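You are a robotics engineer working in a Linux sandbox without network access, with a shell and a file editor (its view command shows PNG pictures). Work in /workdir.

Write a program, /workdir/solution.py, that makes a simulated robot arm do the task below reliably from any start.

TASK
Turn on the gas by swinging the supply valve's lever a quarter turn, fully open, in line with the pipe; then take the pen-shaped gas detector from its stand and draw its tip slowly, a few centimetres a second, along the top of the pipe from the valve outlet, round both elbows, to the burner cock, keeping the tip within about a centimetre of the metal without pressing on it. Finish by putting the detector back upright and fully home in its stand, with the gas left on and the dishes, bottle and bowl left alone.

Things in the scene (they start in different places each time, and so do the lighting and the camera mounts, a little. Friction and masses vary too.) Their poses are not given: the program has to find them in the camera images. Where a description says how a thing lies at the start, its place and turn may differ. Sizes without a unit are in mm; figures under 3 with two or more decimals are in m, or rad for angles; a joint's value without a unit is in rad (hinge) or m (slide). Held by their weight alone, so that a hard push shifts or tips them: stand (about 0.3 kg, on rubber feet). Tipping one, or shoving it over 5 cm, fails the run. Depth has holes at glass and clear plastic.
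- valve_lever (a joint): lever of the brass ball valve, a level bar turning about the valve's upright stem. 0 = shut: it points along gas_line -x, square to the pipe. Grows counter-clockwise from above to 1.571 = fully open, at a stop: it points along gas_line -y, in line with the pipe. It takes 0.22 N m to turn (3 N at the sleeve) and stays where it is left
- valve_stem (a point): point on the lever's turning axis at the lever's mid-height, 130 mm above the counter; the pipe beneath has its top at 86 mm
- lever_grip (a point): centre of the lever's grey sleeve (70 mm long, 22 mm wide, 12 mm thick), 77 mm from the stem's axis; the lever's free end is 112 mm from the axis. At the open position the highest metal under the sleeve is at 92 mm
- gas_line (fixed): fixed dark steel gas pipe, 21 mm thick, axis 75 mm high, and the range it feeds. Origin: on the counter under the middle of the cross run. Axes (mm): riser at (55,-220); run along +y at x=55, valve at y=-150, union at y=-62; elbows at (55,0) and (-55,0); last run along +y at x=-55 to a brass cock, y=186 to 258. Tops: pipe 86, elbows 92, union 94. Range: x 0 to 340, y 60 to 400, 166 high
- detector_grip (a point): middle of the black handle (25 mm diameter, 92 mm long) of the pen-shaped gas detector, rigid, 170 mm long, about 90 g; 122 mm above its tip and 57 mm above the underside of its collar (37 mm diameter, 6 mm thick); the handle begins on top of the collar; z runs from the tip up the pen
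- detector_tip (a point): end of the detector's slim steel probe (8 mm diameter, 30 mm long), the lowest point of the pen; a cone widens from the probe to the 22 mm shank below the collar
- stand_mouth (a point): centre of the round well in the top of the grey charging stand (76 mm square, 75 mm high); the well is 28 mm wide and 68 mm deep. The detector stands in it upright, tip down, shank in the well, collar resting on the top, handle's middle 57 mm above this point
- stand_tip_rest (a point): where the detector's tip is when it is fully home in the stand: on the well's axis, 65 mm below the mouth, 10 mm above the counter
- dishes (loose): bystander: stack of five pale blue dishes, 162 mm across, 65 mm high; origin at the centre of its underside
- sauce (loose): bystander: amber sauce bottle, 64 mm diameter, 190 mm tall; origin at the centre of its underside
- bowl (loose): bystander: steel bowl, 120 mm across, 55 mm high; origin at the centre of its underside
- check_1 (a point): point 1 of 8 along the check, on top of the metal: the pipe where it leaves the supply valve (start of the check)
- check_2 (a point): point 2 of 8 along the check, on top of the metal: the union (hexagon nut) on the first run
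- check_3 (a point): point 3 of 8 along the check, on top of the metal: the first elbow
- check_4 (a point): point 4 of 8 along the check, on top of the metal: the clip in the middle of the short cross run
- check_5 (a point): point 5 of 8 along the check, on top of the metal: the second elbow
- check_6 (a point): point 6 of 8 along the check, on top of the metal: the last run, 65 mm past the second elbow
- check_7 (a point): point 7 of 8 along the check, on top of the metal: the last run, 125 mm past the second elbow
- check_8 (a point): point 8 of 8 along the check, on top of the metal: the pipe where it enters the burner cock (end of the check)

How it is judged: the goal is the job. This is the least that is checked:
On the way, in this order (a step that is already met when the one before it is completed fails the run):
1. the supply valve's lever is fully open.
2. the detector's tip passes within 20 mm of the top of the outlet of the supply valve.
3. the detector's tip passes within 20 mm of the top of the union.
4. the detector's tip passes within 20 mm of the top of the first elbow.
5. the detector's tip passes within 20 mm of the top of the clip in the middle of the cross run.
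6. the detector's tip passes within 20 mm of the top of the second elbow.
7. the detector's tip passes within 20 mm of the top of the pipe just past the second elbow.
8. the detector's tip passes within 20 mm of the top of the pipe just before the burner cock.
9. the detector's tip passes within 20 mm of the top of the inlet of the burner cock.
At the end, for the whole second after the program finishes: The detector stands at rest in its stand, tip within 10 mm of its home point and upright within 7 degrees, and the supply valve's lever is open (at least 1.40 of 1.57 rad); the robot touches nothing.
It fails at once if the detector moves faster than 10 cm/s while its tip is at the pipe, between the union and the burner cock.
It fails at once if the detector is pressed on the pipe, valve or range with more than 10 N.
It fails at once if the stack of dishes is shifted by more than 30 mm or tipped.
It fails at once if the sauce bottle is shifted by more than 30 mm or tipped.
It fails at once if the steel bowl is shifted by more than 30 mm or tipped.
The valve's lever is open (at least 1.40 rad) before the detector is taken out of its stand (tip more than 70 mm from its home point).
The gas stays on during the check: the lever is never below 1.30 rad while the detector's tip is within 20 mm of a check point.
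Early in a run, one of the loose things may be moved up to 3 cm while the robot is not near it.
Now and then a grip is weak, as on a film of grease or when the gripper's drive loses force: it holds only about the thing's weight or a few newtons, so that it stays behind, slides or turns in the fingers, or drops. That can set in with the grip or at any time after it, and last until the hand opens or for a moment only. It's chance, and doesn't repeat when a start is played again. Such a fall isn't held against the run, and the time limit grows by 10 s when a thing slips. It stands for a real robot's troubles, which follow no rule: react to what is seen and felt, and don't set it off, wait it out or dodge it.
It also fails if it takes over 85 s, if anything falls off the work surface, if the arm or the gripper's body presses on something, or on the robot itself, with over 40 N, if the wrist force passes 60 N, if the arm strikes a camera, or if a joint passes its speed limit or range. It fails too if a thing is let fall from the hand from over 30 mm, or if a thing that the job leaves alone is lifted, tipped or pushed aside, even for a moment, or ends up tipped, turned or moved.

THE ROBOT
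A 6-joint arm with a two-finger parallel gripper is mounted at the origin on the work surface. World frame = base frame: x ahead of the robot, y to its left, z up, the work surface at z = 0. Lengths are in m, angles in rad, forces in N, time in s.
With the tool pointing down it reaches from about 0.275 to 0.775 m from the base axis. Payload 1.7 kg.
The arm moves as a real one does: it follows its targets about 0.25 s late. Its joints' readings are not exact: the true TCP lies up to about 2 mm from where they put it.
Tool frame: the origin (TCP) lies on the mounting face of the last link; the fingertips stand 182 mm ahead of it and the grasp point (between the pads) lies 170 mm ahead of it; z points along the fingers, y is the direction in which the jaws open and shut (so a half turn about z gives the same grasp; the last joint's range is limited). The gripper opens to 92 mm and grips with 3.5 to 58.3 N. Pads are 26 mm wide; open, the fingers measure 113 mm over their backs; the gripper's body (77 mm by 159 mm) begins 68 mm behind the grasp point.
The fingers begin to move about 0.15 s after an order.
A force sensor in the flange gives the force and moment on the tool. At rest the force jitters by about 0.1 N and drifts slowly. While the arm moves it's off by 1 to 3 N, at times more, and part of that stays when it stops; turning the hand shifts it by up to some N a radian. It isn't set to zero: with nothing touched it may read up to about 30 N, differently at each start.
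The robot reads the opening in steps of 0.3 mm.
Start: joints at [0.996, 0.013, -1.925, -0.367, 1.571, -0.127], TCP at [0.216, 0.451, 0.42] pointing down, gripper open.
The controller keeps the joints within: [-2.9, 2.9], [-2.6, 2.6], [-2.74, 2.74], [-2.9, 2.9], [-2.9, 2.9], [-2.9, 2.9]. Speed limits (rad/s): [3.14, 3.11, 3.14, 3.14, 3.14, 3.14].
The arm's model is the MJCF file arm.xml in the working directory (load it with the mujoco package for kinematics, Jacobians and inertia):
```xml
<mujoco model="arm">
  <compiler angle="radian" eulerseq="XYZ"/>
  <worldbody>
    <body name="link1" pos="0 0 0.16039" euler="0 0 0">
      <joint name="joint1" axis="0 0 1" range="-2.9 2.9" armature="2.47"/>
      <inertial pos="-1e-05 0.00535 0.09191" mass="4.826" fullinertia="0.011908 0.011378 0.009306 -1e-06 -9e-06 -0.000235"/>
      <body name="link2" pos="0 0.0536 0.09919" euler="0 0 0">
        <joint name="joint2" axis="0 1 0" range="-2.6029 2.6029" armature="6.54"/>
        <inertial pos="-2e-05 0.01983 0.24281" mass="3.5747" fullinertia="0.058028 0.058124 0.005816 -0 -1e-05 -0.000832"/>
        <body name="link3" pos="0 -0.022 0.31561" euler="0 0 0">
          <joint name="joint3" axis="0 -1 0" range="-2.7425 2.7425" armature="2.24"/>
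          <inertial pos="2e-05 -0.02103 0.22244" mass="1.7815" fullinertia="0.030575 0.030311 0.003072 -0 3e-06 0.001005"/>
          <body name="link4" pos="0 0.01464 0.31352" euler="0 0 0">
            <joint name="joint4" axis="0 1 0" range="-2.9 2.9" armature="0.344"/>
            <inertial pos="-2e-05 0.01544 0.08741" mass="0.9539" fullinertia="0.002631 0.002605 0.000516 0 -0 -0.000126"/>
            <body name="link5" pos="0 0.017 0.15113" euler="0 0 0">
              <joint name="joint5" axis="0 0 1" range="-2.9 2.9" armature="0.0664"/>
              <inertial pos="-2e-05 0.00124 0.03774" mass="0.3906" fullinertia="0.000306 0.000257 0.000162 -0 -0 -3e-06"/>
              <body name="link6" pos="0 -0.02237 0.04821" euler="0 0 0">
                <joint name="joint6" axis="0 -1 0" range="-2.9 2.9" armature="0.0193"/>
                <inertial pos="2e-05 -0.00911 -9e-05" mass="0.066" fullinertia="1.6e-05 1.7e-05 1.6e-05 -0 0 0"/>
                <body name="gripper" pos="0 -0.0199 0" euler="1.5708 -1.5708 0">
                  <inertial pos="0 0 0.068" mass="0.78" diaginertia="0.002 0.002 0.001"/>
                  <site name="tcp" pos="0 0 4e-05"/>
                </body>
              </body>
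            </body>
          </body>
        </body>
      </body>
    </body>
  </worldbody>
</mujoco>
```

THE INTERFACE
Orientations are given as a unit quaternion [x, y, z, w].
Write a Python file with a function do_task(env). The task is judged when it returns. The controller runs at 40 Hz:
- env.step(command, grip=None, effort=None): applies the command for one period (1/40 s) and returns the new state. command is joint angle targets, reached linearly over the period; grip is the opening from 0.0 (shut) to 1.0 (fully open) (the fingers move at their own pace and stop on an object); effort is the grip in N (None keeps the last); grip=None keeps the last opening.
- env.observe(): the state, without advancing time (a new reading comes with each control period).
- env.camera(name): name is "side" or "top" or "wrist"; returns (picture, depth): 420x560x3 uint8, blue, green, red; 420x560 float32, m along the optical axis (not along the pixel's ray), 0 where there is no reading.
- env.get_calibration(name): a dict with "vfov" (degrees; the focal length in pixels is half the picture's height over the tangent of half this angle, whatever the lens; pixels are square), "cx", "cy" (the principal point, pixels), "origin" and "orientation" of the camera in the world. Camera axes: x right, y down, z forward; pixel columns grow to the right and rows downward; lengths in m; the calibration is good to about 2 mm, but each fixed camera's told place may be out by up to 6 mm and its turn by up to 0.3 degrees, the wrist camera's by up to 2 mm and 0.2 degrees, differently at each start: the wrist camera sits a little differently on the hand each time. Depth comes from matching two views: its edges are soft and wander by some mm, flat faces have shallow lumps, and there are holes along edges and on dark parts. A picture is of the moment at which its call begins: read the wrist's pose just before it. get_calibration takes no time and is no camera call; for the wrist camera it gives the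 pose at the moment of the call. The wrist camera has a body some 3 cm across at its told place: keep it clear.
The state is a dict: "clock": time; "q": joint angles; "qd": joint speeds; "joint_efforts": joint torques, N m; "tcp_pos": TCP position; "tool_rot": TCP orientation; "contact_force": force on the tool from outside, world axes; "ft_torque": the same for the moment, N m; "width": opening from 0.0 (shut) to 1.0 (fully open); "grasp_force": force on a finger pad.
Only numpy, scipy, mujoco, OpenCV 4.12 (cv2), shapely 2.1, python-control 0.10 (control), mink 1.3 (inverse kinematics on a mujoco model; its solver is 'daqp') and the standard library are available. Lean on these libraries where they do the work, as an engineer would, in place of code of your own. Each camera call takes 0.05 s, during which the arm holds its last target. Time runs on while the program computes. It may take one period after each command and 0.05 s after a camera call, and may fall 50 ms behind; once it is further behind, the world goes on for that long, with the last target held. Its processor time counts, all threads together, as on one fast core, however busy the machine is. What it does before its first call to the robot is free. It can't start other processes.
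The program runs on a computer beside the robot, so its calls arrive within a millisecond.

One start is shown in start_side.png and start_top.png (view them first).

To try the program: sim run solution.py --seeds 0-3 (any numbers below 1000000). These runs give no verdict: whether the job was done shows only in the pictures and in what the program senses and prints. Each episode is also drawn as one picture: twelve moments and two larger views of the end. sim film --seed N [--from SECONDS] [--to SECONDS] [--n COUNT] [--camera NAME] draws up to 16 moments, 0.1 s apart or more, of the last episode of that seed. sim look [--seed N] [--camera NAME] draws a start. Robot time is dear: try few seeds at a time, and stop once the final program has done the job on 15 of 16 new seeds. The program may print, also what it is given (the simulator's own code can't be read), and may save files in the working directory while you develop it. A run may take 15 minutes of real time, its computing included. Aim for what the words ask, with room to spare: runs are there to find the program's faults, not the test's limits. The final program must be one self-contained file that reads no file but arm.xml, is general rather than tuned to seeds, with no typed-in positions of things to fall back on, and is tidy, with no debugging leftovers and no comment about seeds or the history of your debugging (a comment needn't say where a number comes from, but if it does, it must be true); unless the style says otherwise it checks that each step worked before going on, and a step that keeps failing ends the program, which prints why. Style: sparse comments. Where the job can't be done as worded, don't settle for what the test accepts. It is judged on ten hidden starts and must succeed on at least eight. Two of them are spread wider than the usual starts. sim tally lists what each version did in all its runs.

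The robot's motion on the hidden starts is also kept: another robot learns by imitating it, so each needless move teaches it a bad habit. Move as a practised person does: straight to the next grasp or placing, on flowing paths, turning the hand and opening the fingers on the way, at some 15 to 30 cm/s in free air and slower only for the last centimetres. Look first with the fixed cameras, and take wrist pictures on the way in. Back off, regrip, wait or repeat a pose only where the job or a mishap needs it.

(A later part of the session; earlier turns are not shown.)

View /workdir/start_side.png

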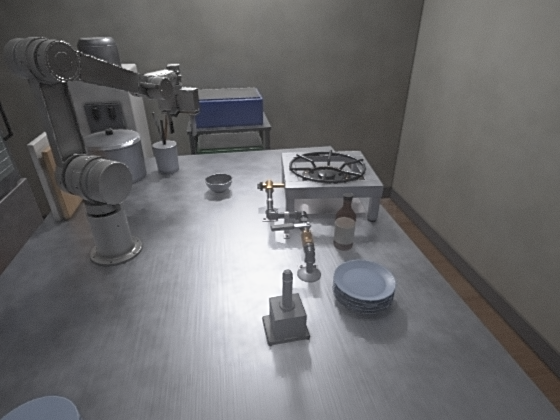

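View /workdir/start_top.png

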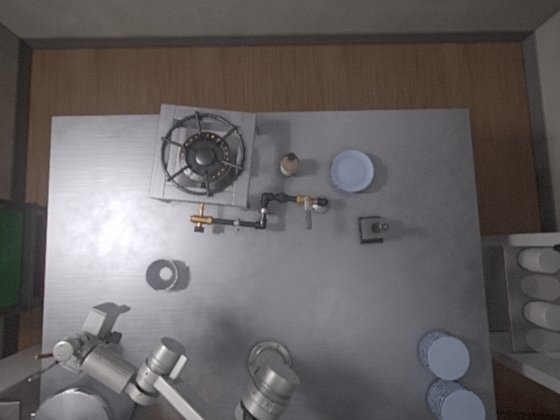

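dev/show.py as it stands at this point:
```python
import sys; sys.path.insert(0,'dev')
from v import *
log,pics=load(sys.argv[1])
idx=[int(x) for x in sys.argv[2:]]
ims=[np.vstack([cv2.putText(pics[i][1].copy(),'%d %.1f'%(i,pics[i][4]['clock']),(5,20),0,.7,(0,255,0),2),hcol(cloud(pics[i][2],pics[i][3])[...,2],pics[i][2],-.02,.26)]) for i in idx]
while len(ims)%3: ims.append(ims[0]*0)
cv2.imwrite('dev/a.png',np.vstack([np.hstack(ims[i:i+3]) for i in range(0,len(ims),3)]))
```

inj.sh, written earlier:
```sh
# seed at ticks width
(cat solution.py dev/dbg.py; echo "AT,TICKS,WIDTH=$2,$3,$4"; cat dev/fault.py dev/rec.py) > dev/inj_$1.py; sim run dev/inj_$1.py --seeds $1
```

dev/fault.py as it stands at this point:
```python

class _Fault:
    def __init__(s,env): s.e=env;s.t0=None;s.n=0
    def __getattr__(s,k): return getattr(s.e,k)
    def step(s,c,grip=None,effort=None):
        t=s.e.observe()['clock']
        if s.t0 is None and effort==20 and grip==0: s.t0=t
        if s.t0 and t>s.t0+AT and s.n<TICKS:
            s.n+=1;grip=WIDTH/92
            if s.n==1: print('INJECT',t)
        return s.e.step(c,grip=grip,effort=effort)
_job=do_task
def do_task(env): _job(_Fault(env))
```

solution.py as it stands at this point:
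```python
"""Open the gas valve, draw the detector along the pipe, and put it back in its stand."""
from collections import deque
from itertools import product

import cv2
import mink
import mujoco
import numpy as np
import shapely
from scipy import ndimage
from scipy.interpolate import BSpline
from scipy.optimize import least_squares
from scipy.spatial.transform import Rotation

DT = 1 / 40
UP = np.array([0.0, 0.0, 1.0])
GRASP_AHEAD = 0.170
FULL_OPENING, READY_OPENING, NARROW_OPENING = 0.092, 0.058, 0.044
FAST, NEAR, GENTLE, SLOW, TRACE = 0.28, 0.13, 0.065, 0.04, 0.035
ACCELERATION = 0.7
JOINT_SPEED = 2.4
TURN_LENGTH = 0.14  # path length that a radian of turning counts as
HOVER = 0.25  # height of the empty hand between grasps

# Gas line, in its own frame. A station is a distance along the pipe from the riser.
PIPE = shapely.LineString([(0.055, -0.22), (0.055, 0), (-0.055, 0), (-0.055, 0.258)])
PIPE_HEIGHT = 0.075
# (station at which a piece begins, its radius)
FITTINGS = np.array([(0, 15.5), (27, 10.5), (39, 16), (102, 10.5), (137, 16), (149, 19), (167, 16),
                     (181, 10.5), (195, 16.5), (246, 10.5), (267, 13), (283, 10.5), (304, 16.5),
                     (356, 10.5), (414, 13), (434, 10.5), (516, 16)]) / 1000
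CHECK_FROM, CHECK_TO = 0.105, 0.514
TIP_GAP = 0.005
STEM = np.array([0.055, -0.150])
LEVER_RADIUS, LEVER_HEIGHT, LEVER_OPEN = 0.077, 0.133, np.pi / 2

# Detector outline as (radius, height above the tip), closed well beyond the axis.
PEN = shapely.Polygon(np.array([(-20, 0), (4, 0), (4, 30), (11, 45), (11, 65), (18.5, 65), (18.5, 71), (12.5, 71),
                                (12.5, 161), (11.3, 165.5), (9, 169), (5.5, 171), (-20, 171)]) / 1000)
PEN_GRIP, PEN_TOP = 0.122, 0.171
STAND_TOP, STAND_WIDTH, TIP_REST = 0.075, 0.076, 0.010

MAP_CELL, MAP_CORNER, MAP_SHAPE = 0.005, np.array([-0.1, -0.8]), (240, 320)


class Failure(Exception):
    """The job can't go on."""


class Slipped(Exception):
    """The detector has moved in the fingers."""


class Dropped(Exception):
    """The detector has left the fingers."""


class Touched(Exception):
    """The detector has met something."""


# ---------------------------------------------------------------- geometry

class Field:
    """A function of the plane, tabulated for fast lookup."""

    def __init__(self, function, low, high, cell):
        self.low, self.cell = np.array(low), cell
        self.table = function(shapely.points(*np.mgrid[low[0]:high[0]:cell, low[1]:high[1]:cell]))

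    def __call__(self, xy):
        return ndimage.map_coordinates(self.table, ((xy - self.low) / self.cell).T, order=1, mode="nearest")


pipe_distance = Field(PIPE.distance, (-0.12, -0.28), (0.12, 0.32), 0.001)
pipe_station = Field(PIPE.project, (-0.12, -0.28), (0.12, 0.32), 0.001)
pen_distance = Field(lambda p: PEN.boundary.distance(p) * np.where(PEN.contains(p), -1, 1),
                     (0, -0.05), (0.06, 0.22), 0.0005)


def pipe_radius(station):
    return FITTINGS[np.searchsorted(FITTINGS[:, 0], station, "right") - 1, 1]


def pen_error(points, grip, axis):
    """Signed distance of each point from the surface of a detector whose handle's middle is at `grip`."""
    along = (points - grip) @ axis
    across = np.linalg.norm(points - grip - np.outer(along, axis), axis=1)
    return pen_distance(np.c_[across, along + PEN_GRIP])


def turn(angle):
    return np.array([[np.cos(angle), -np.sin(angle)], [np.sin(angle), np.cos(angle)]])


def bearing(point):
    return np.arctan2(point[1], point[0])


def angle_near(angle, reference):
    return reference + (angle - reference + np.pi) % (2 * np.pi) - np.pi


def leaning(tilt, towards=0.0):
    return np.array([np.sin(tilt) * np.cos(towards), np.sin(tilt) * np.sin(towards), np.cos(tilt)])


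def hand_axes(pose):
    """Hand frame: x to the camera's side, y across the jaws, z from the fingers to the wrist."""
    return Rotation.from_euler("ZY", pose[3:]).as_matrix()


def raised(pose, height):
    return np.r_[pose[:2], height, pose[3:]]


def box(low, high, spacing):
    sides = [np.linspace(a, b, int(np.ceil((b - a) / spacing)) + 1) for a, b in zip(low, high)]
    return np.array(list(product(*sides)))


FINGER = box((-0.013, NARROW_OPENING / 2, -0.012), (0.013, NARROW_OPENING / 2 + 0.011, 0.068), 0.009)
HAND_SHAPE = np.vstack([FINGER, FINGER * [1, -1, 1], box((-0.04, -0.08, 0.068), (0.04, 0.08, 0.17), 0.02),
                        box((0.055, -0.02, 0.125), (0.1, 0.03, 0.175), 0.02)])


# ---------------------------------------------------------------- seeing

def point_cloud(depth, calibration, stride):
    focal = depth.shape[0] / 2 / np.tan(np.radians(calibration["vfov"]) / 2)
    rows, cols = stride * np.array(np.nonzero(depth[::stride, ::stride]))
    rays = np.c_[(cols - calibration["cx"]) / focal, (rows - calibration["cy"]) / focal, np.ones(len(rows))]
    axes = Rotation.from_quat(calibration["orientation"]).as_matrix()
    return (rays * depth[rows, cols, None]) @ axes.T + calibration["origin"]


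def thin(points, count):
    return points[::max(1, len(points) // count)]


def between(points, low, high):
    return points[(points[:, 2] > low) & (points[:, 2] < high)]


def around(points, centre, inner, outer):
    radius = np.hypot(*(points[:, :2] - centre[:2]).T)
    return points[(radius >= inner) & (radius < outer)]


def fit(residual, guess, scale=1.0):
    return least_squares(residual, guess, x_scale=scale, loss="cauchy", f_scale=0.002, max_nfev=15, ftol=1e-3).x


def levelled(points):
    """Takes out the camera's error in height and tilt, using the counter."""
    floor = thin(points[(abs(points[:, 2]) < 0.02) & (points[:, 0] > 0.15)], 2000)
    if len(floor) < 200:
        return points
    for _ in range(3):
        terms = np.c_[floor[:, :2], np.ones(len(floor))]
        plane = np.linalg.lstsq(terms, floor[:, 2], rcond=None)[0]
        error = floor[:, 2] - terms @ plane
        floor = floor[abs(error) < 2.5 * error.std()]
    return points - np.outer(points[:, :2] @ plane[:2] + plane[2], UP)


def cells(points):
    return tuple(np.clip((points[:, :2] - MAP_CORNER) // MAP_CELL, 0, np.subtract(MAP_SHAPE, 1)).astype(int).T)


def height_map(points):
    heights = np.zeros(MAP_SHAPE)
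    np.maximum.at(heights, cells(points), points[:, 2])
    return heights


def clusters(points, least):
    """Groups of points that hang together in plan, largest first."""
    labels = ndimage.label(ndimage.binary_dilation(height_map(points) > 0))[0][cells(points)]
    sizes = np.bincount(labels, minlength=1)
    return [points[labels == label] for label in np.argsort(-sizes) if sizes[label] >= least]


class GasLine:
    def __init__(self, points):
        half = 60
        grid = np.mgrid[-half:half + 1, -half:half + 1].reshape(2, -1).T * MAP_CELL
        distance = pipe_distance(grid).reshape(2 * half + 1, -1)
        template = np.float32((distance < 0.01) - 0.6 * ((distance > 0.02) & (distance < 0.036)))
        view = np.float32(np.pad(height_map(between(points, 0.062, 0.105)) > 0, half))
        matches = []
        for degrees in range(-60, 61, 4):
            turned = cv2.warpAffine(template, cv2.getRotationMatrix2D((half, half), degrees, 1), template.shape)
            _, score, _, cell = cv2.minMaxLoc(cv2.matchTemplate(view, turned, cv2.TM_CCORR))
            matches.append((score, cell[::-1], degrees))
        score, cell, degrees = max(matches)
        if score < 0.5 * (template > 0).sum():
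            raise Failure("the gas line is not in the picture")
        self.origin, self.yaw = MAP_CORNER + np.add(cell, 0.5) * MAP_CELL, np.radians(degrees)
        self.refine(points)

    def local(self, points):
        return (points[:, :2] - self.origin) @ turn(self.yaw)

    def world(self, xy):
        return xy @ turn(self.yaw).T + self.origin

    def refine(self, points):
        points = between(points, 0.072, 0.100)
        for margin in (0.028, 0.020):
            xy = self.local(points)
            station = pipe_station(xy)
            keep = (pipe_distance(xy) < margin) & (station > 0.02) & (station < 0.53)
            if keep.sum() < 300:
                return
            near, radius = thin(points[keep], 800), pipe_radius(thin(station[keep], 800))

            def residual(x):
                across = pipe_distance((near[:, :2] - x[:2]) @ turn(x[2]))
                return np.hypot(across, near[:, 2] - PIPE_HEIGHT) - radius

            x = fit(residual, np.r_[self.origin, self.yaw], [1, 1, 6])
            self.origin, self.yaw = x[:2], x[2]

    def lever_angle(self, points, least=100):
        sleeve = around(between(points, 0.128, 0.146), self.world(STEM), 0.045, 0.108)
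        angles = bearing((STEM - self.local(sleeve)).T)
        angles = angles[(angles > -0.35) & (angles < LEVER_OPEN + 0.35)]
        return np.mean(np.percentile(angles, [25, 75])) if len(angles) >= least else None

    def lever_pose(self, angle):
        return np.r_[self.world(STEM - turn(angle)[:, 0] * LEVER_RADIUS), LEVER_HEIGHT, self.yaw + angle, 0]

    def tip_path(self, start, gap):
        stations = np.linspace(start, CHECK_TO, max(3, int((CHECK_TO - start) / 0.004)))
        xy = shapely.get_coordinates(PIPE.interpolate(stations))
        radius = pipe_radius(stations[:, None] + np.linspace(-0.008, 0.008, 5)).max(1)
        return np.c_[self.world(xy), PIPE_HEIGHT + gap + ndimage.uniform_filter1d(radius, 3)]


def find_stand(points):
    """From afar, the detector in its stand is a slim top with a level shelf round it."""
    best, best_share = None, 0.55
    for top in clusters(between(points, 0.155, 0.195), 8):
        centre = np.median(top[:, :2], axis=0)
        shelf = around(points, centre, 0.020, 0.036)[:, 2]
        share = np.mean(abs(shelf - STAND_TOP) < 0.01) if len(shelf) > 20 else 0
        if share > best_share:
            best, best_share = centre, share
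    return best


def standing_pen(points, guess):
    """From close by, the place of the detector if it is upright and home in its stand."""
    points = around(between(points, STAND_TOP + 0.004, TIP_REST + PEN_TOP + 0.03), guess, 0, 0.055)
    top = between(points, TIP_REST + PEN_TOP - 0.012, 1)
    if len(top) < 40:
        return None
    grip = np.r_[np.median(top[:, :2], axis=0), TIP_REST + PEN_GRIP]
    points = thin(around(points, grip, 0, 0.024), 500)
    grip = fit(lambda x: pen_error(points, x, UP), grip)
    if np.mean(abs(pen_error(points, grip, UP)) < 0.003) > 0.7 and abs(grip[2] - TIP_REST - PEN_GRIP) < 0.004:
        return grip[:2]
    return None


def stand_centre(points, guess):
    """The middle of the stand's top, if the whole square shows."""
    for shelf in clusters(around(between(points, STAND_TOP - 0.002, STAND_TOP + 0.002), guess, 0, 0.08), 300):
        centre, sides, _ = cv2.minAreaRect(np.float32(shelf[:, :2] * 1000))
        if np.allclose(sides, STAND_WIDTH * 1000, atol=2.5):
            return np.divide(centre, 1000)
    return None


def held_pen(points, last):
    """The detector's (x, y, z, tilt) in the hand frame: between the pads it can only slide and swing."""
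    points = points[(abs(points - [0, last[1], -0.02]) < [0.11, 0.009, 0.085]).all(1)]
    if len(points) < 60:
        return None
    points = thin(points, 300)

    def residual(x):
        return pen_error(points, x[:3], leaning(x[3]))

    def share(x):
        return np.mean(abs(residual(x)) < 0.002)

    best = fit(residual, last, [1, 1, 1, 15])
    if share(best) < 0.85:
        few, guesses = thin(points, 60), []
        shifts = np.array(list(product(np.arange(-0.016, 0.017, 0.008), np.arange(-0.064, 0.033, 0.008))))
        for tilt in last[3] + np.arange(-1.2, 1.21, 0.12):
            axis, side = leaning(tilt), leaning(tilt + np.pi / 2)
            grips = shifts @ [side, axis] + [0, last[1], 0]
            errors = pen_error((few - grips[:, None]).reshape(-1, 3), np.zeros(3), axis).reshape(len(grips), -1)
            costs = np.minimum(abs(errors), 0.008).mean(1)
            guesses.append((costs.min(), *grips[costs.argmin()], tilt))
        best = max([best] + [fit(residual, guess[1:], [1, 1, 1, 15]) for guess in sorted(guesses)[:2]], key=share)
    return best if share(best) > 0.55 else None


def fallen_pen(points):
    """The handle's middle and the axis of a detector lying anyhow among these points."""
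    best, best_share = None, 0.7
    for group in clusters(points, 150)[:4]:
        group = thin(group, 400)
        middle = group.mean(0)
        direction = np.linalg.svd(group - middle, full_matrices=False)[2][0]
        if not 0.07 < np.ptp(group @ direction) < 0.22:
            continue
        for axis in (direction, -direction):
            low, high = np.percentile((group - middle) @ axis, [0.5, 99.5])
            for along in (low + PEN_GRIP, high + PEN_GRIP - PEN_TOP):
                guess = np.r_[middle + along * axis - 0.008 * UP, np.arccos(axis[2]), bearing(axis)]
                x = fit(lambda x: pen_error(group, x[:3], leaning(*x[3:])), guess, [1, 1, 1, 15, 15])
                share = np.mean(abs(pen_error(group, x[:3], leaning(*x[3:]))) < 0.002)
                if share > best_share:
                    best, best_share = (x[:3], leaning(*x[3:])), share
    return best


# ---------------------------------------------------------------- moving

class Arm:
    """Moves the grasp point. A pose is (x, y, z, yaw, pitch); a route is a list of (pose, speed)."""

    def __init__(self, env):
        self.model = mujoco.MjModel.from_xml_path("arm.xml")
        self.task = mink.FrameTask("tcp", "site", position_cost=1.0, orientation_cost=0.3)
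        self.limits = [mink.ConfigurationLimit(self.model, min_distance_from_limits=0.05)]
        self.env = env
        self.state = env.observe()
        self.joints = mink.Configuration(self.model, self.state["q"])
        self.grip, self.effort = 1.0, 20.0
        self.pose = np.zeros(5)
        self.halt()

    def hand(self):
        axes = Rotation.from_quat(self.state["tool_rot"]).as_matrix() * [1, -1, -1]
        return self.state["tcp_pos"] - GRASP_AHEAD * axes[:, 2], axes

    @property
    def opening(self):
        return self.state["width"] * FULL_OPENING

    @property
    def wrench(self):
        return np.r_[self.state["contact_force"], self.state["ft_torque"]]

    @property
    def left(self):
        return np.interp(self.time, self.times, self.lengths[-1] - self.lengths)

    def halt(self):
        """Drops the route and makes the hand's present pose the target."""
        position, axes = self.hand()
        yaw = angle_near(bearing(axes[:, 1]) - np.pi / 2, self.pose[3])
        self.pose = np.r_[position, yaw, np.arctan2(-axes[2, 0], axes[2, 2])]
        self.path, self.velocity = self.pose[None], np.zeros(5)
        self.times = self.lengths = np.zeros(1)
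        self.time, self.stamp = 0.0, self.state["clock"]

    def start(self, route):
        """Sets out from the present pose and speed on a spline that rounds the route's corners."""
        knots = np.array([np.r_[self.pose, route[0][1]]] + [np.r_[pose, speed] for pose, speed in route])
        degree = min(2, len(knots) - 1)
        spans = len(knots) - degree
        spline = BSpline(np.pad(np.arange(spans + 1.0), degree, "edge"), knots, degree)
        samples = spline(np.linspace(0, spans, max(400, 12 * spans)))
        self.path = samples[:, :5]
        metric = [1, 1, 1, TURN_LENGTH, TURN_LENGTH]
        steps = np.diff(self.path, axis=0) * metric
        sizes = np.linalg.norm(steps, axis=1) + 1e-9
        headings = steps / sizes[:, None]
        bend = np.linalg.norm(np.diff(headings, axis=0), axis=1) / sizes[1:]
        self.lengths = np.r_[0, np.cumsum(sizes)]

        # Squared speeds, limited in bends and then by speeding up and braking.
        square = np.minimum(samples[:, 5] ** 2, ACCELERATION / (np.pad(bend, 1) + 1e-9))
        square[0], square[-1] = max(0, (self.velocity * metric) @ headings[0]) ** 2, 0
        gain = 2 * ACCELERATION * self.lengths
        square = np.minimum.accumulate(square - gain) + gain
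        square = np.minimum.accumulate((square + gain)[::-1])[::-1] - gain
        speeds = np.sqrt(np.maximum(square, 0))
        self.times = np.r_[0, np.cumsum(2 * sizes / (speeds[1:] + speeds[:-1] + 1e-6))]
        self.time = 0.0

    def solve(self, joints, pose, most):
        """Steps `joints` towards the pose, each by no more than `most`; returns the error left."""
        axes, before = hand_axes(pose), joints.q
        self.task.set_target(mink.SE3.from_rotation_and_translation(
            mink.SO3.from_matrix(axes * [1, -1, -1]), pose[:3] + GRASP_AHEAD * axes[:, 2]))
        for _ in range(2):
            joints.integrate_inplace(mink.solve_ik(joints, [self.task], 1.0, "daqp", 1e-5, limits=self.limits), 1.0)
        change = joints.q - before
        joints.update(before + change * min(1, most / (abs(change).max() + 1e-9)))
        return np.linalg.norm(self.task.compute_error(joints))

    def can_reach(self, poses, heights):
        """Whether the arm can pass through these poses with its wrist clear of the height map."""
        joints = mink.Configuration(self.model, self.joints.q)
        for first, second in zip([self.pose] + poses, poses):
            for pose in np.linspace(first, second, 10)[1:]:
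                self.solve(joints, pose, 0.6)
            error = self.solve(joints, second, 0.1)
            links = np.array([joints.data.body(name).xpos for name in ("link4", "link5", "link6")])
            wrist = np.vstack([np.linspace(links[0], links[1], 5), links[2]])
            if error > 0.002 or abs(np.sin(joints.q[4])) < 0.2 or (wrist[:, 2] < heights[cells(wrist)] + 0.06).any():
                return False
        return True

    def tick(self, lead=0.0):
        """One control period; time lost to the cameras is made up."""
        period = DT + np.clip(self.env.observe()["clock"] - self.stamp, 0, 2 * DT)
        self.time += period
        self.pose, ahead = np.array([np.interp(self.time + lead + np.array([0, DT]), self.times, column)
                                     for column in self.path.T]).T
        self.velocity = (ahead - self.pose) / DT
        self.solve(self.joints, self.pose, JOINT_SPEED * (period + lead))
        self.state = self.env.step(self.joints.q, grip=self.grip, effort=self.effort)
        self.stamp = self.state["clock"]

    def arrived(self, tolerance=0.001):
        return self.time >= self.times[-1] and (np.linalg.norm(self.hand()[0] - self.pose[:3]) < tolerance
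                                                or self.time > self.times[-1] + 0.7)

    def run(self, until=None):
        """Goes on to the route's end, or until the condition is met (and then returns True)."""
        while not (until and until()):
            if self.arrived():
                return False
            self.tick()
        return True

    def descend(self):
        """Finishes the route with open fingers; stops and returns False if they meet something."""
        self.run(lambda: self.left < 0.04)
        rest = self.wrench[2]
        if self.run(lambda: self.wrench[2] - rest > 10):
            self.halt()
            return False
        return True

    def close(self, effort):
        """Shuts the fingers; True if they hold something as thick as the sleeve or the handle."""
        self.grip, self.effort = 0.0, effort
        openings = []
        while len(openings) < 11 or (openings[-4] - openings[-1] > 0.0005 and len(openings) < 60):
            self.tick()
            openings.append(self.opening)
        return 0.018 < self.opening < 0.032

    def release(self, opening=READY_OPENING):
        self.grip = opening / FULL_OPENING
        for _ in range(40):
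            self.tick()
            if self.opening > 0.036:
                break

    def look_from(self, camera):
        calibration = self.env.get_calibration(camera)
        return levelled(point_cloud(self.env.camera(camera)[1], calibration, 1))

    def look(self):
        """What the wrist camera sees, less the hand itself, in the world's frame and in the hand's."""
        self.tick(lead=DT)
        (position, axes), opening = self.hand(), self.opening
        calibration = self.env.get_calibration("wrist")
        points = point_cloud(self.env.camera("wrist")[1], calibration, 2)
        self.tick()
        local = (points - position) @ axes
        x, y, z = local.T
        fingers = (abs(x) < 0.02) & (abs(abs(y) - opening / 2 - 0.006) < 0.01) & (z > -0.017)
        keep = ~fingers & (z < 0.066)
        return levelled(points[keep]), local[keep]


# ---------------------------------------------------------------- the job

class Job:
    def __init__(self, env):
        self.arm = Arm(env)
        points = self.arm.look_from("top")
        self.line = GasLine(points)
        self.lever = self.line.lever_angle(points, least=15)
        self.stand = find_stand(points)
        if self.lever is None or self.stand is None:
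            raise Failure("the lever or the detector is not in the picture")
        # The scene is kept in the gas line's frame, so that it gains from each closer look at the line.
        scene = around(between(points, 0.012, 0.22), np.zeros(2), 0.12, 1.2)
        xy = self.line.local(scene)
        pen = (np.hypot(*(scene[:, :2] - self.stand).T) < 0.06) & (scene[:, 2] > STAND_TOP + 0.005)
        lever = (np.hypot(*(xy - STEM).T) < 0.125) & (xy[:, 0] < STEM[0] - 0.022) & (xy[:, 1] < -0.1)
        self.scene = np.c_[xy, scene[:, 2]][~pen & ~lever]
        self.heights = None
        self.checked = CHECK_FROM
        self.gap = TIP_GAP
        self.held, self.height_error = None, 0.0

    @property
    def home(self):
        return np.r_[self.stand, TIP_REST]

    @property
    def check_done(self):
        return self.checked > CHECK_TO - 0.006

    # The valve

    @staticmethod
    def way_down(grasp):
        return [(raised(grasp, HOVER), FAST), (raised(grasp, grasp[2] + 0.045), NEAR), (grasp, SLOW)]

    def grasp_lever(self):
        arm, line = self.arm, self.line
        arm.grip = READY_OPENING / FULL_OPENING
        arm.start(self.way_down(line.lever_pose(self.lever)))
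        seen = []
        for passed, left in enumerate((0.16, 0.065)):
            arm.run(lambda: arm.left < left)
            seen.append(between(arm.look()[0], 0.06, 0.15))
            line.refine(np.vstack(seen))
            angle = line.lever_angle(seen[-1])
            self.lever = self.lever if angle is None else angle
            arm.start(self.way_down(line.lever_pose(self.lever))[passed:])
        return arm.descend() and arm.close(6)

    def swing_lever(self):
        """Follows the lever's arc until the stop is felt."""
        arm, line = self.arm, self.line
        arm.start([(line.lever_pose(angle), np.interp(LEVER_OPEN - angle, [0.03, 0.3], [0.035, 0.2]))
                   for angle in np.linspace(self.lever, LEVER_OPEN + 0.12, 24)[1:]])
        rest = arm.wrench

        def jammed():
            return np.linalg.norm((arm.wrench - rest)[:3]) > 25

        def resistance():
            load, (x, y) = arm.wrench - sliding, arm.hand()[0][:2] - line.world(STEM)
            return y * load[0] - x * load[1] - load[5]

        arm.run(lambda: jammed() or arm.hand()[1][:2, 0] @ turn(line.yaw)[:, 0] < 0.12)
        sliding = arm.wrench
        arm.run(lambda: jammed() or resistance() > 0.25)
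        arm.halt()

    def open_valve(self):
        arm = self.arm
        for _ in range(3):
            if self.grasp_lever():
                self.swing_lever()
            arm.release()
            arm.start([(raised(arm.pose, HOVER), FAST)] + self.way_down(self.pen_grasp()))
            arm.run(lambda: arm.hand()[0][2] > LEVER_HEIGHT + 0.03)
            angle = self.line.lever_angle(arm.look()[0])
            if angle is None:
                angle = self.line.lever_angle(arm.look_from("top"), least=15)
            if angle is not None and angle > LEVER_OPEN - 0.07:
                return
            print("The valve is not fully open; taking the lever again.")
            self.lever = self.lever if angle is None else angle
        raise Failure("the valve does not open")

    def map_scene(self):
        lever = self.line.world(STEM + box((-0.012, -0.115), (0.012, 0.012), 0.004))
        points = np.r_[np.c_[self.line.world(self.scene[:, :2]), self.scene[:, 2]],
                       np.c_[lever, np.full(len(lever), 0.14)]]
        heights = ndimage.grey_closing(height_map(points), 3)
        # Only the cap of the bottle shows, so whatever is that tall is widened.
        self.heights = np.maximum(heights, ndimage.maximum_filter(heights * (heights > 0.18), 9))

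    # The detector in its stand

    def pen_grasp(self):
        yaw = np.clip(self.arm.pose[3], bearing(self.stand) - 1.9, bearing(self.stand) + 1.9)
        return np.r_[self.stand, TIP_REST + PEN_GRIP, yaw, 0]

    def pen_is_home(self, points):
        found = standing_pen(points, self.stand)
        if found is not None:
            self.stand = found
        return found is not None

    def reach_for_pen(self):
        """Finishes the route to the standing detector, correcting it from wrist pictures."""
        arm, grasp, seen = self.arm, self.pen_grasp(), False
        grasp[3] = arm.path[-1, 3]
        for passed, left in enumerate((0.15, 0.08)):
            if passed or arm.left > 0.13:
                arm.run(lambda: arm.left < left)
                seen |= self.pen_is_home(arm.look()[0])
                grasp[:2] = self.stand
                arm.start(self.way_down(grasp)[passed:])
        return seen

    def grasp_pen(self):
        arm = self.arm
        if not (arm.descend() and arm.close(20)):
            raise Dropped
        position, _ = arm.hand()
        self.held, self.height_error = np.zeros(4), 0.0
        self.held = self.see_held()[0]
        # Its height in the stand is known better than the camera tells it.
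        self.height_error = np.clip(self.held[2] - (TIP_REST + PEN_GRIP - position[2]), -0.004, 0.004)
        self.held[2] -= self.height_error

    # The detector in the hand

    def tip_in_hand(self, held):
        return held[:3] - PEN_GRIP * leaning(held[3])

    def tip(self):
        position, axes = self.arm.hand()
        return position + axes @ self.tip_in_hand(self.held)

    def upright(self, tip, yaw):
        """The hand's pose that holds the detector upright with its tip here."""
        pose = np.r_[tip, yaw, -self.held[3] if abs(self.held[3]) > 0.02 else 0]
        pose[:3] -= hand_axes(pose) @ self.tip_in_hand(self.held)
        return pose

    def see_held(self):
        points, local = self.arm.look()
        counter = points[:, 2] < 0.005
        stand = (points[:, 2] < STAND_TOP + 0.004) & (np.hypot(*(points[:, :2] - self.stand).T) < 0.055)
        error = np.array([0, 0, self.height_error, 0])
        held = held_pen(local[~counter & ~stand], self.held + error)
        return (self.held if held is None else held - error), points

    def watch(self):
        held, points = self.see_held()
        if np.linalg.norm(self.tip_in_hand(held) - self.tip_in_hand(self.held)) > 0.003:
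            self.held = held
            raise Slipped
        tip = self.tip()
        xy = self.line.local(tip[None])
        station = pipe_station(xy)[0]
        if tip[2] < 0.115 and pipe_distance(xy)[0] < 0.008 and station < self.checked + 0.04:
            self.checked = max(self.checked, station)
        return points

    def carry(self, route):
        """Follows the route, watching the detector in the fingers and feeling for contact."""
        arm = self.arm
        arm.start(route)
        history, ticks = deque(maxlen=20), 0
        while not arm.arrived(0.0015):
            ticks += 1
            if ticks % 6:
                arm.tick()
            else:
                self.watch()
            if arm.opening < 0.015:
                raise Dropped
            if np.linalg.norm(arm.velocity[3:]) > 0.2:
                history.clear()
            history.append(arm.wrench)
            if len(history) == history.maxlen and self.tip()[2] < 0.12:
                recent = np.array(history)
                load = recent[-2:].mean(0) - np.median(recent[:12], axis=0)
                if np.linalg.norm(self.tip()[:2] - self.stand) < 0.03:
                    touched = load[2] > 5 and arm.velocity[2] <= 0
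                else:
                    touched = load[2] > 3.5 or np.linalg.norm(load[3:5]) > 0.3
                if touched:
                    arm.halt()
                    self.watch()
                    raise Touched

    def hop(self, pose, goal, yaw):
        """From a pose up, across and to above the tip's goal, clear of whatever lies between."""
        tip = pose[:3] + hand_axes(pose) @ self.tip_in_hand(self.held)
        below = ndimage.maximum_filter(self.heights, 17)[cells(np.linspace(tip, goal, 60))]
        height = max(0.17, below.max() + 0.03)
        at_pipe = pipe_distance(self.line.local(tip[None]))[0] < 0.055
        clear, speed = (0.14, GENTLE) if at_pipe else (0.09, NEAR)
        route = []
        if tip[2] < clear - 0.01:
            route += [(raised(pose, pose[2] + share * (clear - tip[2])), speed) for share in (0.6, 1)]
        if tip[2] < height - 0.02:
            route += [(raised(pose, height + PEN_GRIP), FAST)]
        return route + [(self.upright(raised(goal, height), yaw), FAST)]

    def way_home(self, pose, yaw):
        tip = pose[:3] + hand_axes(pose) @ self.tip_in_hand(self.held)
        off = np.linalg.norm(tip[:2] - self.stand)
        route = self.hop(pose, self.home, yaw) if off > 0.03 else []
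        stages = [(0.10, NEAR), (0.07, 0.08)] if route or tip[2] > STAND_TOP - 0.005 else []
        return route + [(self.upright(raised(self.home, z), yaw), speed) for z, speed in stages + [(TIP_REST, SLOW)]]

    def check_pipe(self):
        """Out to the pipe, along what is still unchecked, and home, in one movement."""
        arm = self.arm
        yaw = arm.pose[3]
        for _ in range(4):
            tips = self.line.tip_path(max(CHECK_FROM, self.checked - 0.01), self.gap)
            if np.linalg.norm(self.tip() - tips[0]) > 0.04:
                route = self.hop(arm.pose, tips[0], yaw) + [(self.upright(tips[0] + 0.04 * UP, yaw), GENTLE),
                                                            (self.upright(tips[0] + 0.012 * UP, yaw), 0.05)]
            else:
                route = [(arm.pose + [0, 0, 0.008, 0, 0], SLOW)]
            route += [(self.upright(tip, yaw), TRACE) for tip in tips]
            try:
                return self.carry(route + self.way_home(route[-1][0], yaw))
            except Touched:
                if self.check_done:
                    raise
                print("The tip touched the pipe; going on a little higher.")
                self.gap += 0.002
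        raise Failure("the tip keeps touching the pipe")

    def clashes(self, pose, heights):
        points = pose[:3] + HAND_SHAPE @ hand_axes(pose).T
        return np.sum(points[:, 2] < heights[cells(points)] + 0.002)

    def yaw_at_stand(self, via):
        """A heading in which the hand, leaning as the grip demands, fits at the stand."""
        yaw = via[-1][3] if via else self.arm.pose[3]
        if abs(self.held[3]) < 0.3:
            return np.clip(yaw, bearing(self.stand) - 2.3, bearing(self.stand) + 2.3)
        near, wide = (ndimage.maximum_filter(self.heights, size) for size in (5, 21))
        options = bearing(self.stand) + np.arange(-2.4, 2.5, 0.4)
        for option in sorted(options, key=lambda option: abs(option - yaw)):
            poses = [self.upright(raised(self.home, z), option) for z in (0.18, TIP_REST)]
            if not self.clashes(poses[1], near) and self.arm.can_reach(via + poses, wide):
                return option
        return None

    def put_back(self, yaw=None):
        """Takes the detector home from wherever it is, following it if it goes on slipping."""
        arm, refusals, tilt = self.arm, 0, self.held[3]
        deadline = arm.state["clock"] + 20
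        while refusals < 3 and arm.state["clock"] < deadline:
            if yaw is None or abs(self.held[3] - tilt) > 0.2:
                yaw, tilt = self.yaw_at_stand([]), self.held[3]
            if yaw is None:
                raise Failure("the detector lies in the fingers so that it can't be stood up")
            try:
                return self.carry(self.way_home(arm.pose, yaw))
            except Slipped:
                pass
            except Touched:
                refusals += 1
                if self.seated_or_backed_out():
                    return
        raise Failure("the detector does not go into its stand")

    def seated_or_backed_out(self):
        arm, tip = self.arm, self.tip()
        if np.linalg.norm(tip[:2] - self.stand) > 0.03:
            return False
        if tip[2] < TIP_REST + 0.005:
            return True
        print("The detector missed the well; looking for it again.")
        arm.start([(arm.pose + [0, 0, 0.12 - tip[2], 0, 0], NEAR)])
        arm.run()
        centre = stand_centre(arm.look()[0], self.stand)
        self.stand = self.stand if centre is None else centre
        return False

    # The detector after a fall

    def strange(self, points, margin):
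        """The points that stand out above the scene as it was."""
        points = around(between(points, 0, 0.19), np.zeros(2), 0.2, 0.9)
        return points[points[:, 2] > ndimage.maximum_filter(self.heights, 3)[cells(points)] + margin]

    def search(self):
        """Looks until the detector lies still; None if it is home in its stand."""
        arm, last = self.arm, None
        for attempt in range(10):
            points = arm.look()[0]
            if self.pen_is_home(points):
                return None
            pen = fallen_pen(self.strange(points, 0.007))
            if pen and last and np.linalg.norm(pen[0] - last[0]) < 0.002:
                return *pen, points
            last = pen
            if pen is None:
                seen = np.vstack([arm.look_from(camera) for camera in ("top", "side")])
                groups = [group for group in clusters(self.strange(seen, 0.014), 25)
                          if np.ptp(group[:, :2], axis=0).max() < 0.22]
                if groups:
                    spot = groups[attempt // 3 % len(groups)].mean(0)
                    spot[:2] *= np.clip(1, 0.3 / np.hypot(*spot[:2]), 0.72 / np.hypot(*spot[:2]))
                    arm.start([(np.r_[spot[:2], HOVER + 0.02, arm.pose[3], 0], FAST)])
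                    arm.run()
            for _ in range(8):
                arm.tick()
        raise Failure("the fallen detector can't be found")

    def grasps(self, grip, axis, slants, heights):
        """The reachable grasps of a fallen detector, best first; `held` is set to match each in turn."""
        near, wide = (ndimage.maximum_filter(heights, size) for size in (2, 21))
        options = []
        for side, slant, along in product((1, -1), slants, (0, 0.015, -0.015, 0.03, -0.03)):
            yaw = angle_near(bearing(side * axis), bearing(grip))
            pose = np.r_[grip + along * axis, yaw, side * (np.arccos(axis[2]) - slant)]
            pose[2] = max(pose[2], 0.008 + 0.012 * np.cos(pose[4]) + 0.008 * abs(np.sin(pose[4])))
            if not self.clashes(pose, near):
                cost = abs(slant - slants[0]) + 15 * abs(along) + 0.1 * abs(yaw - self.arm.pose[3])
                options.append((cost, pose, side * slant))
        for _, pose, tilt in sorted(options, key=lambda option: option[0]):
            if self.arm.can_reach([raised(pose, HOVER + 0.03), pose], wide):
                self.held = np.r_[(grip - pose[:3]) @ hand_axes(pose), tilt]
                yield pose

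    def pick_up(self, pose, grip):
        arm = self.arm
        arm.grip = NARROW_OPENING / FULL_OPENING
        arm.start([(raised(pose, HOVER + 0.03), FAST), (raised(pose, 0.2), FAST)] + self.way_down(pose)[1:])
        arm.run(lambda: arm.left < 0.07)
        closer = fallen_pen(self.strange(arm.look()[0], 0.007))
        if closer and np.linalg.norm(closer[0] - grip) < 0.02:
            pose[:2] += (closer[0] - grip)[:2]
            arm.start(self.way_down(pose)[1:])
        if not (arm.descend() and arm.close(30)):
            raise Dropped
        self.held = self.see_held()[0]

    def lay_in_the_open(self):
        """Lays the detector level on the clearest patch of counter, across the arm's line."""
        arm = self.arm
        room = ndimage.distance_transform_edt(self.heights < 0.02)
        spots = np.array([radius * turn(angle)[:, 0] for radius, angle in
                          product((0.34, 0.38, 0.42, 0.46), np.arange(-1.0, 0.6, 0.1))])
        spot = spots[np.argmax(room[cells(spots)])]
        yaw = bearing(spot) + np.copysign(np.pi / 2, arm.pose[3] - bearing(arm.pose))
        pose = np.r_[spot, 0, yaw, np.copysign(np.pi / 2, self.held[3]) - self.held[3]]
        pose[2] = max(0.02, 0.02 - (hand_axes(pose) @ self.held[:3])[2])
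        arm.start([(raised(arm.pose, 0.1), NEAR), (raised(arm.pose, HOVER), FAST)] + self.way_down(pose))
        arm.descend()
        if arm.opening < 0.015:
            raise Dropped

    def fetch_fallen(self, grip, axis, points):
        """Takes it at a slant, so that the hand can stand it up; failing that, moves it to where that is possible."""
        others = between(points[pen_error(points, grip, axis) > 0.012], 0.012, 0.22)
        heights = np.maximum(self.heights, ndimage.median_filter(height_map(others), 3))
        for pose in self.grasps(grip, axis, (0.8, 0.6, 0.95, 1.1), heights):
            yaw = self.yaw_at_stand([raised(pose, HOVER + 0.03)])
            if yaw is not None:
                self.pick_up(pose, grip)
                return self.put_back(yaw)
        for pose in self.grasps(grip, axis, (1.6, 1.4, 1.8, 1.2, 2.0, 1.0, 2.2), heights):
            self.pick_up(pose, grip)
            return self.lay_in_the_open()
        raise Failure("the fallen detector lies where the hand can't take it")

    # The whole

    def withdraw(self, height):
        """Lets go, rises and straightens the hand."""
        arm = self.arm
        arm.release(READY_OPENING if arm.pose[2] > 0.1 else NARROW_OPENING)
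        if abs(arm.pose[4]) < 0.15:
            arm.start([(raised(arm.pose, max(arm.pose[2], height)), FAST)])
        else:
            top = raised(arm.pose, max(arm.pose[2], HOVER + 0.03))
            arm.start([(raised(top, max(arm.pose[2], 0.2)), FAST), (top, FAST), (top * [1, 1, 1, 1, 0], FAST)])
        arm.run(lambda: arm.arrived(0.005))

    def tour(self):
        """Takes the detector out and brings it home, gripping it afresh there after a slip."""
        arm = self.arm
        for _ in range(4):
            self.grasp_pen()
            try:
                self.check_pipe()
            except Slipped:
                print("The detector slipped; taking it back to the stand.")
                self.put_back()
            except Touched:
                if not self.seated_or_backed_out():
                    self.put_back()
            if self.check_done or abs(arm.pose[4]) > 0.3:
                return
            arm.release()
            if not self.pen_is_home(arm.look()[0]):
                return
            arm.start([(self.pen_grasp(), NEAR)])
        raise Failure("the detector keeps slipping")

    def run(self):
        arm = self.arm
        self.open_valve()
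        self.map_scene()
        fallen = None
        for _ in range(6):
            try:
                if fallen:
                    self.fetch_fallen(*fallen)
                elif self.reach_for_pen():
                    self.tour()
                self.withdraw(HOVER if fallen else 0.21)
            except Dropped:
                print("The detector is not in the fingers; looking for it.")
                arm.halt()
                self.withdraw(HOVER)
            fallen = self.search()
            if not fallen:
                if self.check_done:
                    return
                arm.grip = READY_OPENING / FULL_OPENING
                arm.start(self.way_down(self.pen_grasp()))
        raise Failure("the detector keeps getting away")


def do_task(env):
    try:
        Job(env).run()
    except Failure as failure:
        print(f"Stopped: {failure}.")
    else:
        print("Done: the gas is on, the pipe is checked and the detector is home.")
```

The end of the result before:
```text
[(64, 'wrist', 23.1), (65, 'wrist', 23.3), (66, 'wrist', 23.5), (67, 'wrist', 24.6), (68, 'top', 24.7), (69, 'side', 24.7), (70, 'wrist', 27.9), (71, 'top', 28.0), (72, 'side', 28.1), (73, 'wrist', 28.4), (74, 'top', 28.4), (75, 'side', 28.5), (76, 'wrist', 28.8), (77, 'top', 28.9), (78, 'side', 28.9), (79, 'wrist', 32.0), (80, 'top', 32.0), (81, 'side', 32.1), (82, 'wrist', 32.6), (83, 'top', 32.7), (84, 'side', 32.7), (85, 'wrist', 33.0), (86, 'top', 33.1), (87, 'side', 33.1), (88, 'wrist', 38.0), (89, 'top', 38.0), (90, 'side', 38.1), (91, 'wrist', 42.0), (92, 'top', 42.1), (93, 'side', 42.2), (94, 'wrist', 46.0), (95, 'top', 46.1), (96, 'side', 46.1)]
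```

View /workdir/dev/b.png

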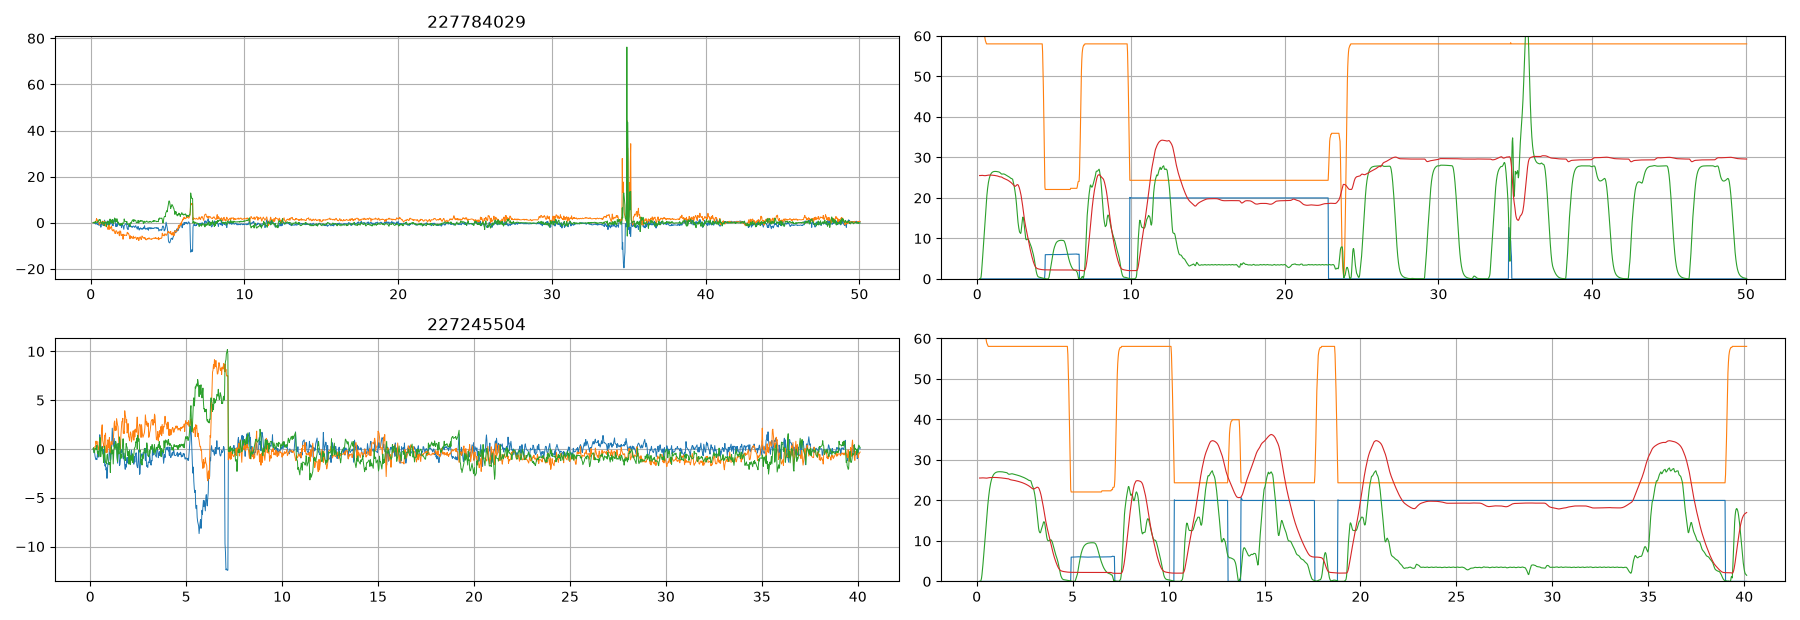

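```bash
cd /workdir; python dev/show.py 227784029 66 67 72
```

View /workdir/dev/a.png

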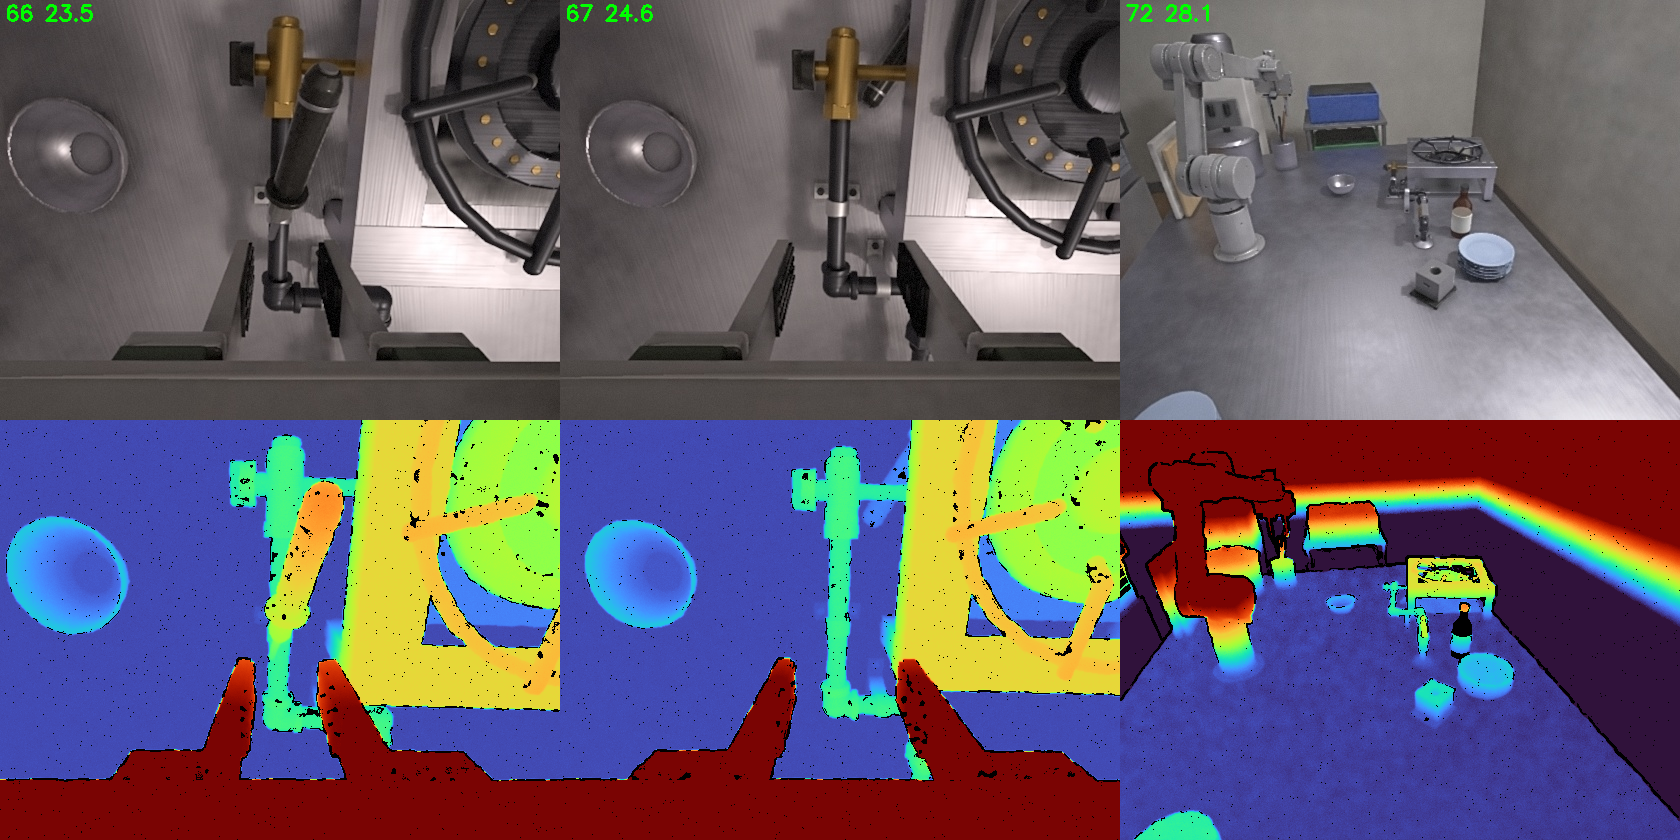

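```bash
cd /workdir; python - <<'E'
s=open('solution.py').read()
def rep(a,b):
    global s
    assert s.count(a)==1,a
    s=s.replace(a,b)
a=s.index("    def search(");b=s.index("    def grasps(")
s=s[:a]+'''    def search(self):
        """Looks until the detector lies still; None if it is home in its stand."""
        arm, last, visited = self.arm, None, [self.arm.pose]
        for _ in range(10):
            points = arm.look()[0]
            if self.pen_is_home(points):
                return None
            pen = fallen_pen(self.strange(points, 0.007))
            if pen and last and np.linalg.norm(pen[0] - last[0]) < 0.002:
                return *pen, points
            last = pen
            if pen is None and (view := self.next_view(visited)) is not None:
                visited.append(view)
                arm.start([(view, FAST)])
                arm.run()
            else:
                for _ in range(8):
                    arm.tick()
        raise Failure("the fallen detector can't be found")

    def next_view(self, visited):
        """A pose over something new that the top camera shows near the place of the fall."""
        points = around(self.strange(self.arm.look_from("top"), 0.012), visited[0], 0, 0.4)
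        for group in clusters(points, 30):
            spot = group[:, :2].mean(0)
            spot = turn(np.clip(bearing(spot), -1.3, 1.0))[:, 0] * np.clip(np.hypot(*spot), 0.36, 0.72)
            view = np.r_[spot, HOVER + 0.03, np.clip(self.arm.pose[3], bearing(spot) - 1.9, bearing(spot) + 1.9), 0]
            if all(np.linalg.norm(spot - pose[:2]) > 0.05 for pose in visited):
                return view
        return None

'''+s[b:]
rep("""            self.held = held
            raise Slipped
""","""            self.held, self.arm.effort = held, 55
            if self.tip()[2] < 0.14 and self.arm.pose[2] < self.arm.hand()[0][2]:
                self.arm.halt()
            raise Slipped
""")
rep("around(between(points, 0, 0.19), np.zeros(2), 0.2, 0.9)","around(between(points, 0, 0.19), np.zeros(2), 0.25, 0.9)")
open('solution.py','w').write(s)
E
sed -i 's/if s.t0 and t>s.t0+AT and s.n<TICKS:/if s.t0 and (s.n or (t>s.t0+AT and s.e.observe()["tcp_pos"][1]<YY)) and s.n<TICKS:/' dev/fault.py; sed -i 's/AT,TICKS,WIDTH=$2,$3,$4/AT,TICKS,WIDTH,YY=$2,$3,$4,${5:-9}/' dev/inj.sh
bash dev/inj.sh 24 14 24 45 -0.02;  bash dev/inj.sh 25 1.7 24 45
```

```text
seed 24: ran (41.06 s, 0.21 s of it while the program computed)
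  peaks (forces smoothed over 0.04 s; joint_speed as a share of its limit): {'wrist_N': 16.98, 'joint_speed': 0.48}
  printed:
    4.51-6.43 swing_lever 1.581
    lever 1.5433771507624452
    0.00-7.31 open_valve (array([0.5009, 0.0802]), np.float64(-0.072), array([ 0.5047, -0.3817]))
    8.43-10.13 grasp_pen (array([-0.0003,  0.0024,  0.    , -0.0021]), np.float64(-0.0006), array([ 0.5049, -0.3939]))
    INJECT 27.8833
    10.13-29.03 carry ! Dropped (array([ 0.5024, -0.3328,  0.1727]), np.float64(0.513))
    The detector is not in the fingers; looking for it.
    29.46-29.86 search (array([ 0.446 , -0.2165,  0.0144]), array([-0.3399, -0.9383, -0.0629]))
    29.86-33.28 pick_up (array([ 0.446 , -0.2165,  0.022 ,  1.2232, -0.8337]), array([-0.0064,  0.0019, -0.0036, -0.8046]))
    33.28-37.83 carry (array([ 0.5046, -0.3937,  0.0112]), np.float64(0.513))
    39.53-39.63 search [ 0.5057 -0.3931]
    Done: the gas is on, the pipe is checked and the detector is home.
    REC dev/r_229017189
seed 24 drawn, picture: /workdir/pics/film_28_24.png
1 run
seed 25: ran (61.31 s, 0.31 s of it while the program computed)
  peaks (forces smoothed over 0.04 s; joint_speed as a share of its limit): {'wrist_N': 25.03, 'joint_speed': 0.57}
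  printed:
    5.38-7.55 swing_lever 1.611
    lever 1.568164482436234
    0.00-8.43 open_valve (array([ 0.5968, -0.1352]), np.float64(-0.124), array([ 0.3705, -0.2846]))
    9.62-11.38 grasp_pen (array([-0.0004,  0.002 , -0.0001, -0.0057]), np.float64(0.0005), array([ 0.3712, -0.2876]))
    INJECT 12.6
    12.85-12.95 watch ! Slipped (array([-0.0015,  0.0056, -0.0635, -0.0116]), array([ 0.4289, -0.2831,  0.1035]), 0.105)
    11.38-12.95 carry ! Slipped (array([ 0.4289, -0.2831,  0.1035]), 0.105)
    The detector slipped; taking it back to the stand.
    12.95-13.72 carry ! Dropped (array([ 0.4133, -0.2829,  0.1473]), 0.105)
    The detector is not in the fingers; looking for it.
    14.10-14.50 search (array([ 0.5958, -0.3007,  0.0143]), array([ 0.9973,  0.0336, -0.0652]))
    14.50-18.20 pick_up (array([ 0.5808, -0.3012,  0.0221,  0.0337, -0.364 ]), array([ 0.0112, -0.    , -0.0126,  2.    ]))
    18.20-23.55 lay_in_the_open [ 0.3139  0.1324  0.0279  1.9704 -0.4283]
    25.48-25.88 search (array([0.3065, 0.1443, 0.0145]), array([-0.3591,  0.9314, -0.0602]))
    25.88-29.10 pick_up (array([0.3066, 0.1445, 0.022 , 1.9388, 0.831 ]), array([ 0.0054,  0.0022, -0.0058,  0.801 ]))
    29.10-34.50 carry (array([ 0.3712, -0.2877,  0.0109]), 0.105)
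    36.17-36.27 search [ 0.3729 -0.2877]
    37.15-38.88 grasp_pen (array([-0.0002,  0.0021, -0.    , -0.0061]), np.float64(0.0005), array([ 0.3728, -0.2872]))
    38.88-58.48 carry (array([ 0.3727, -0.2873,  0.0113]), np.float64(0.514))
    59.67-59.77 search [ 0.3734 -0.2882]
    Done: the gas is on, the pipe is checked and the detector is home.
    REC dev/r_230062797
seed 25 drawn, picture: /workdir/pics/film_29_25.png
1 run
```

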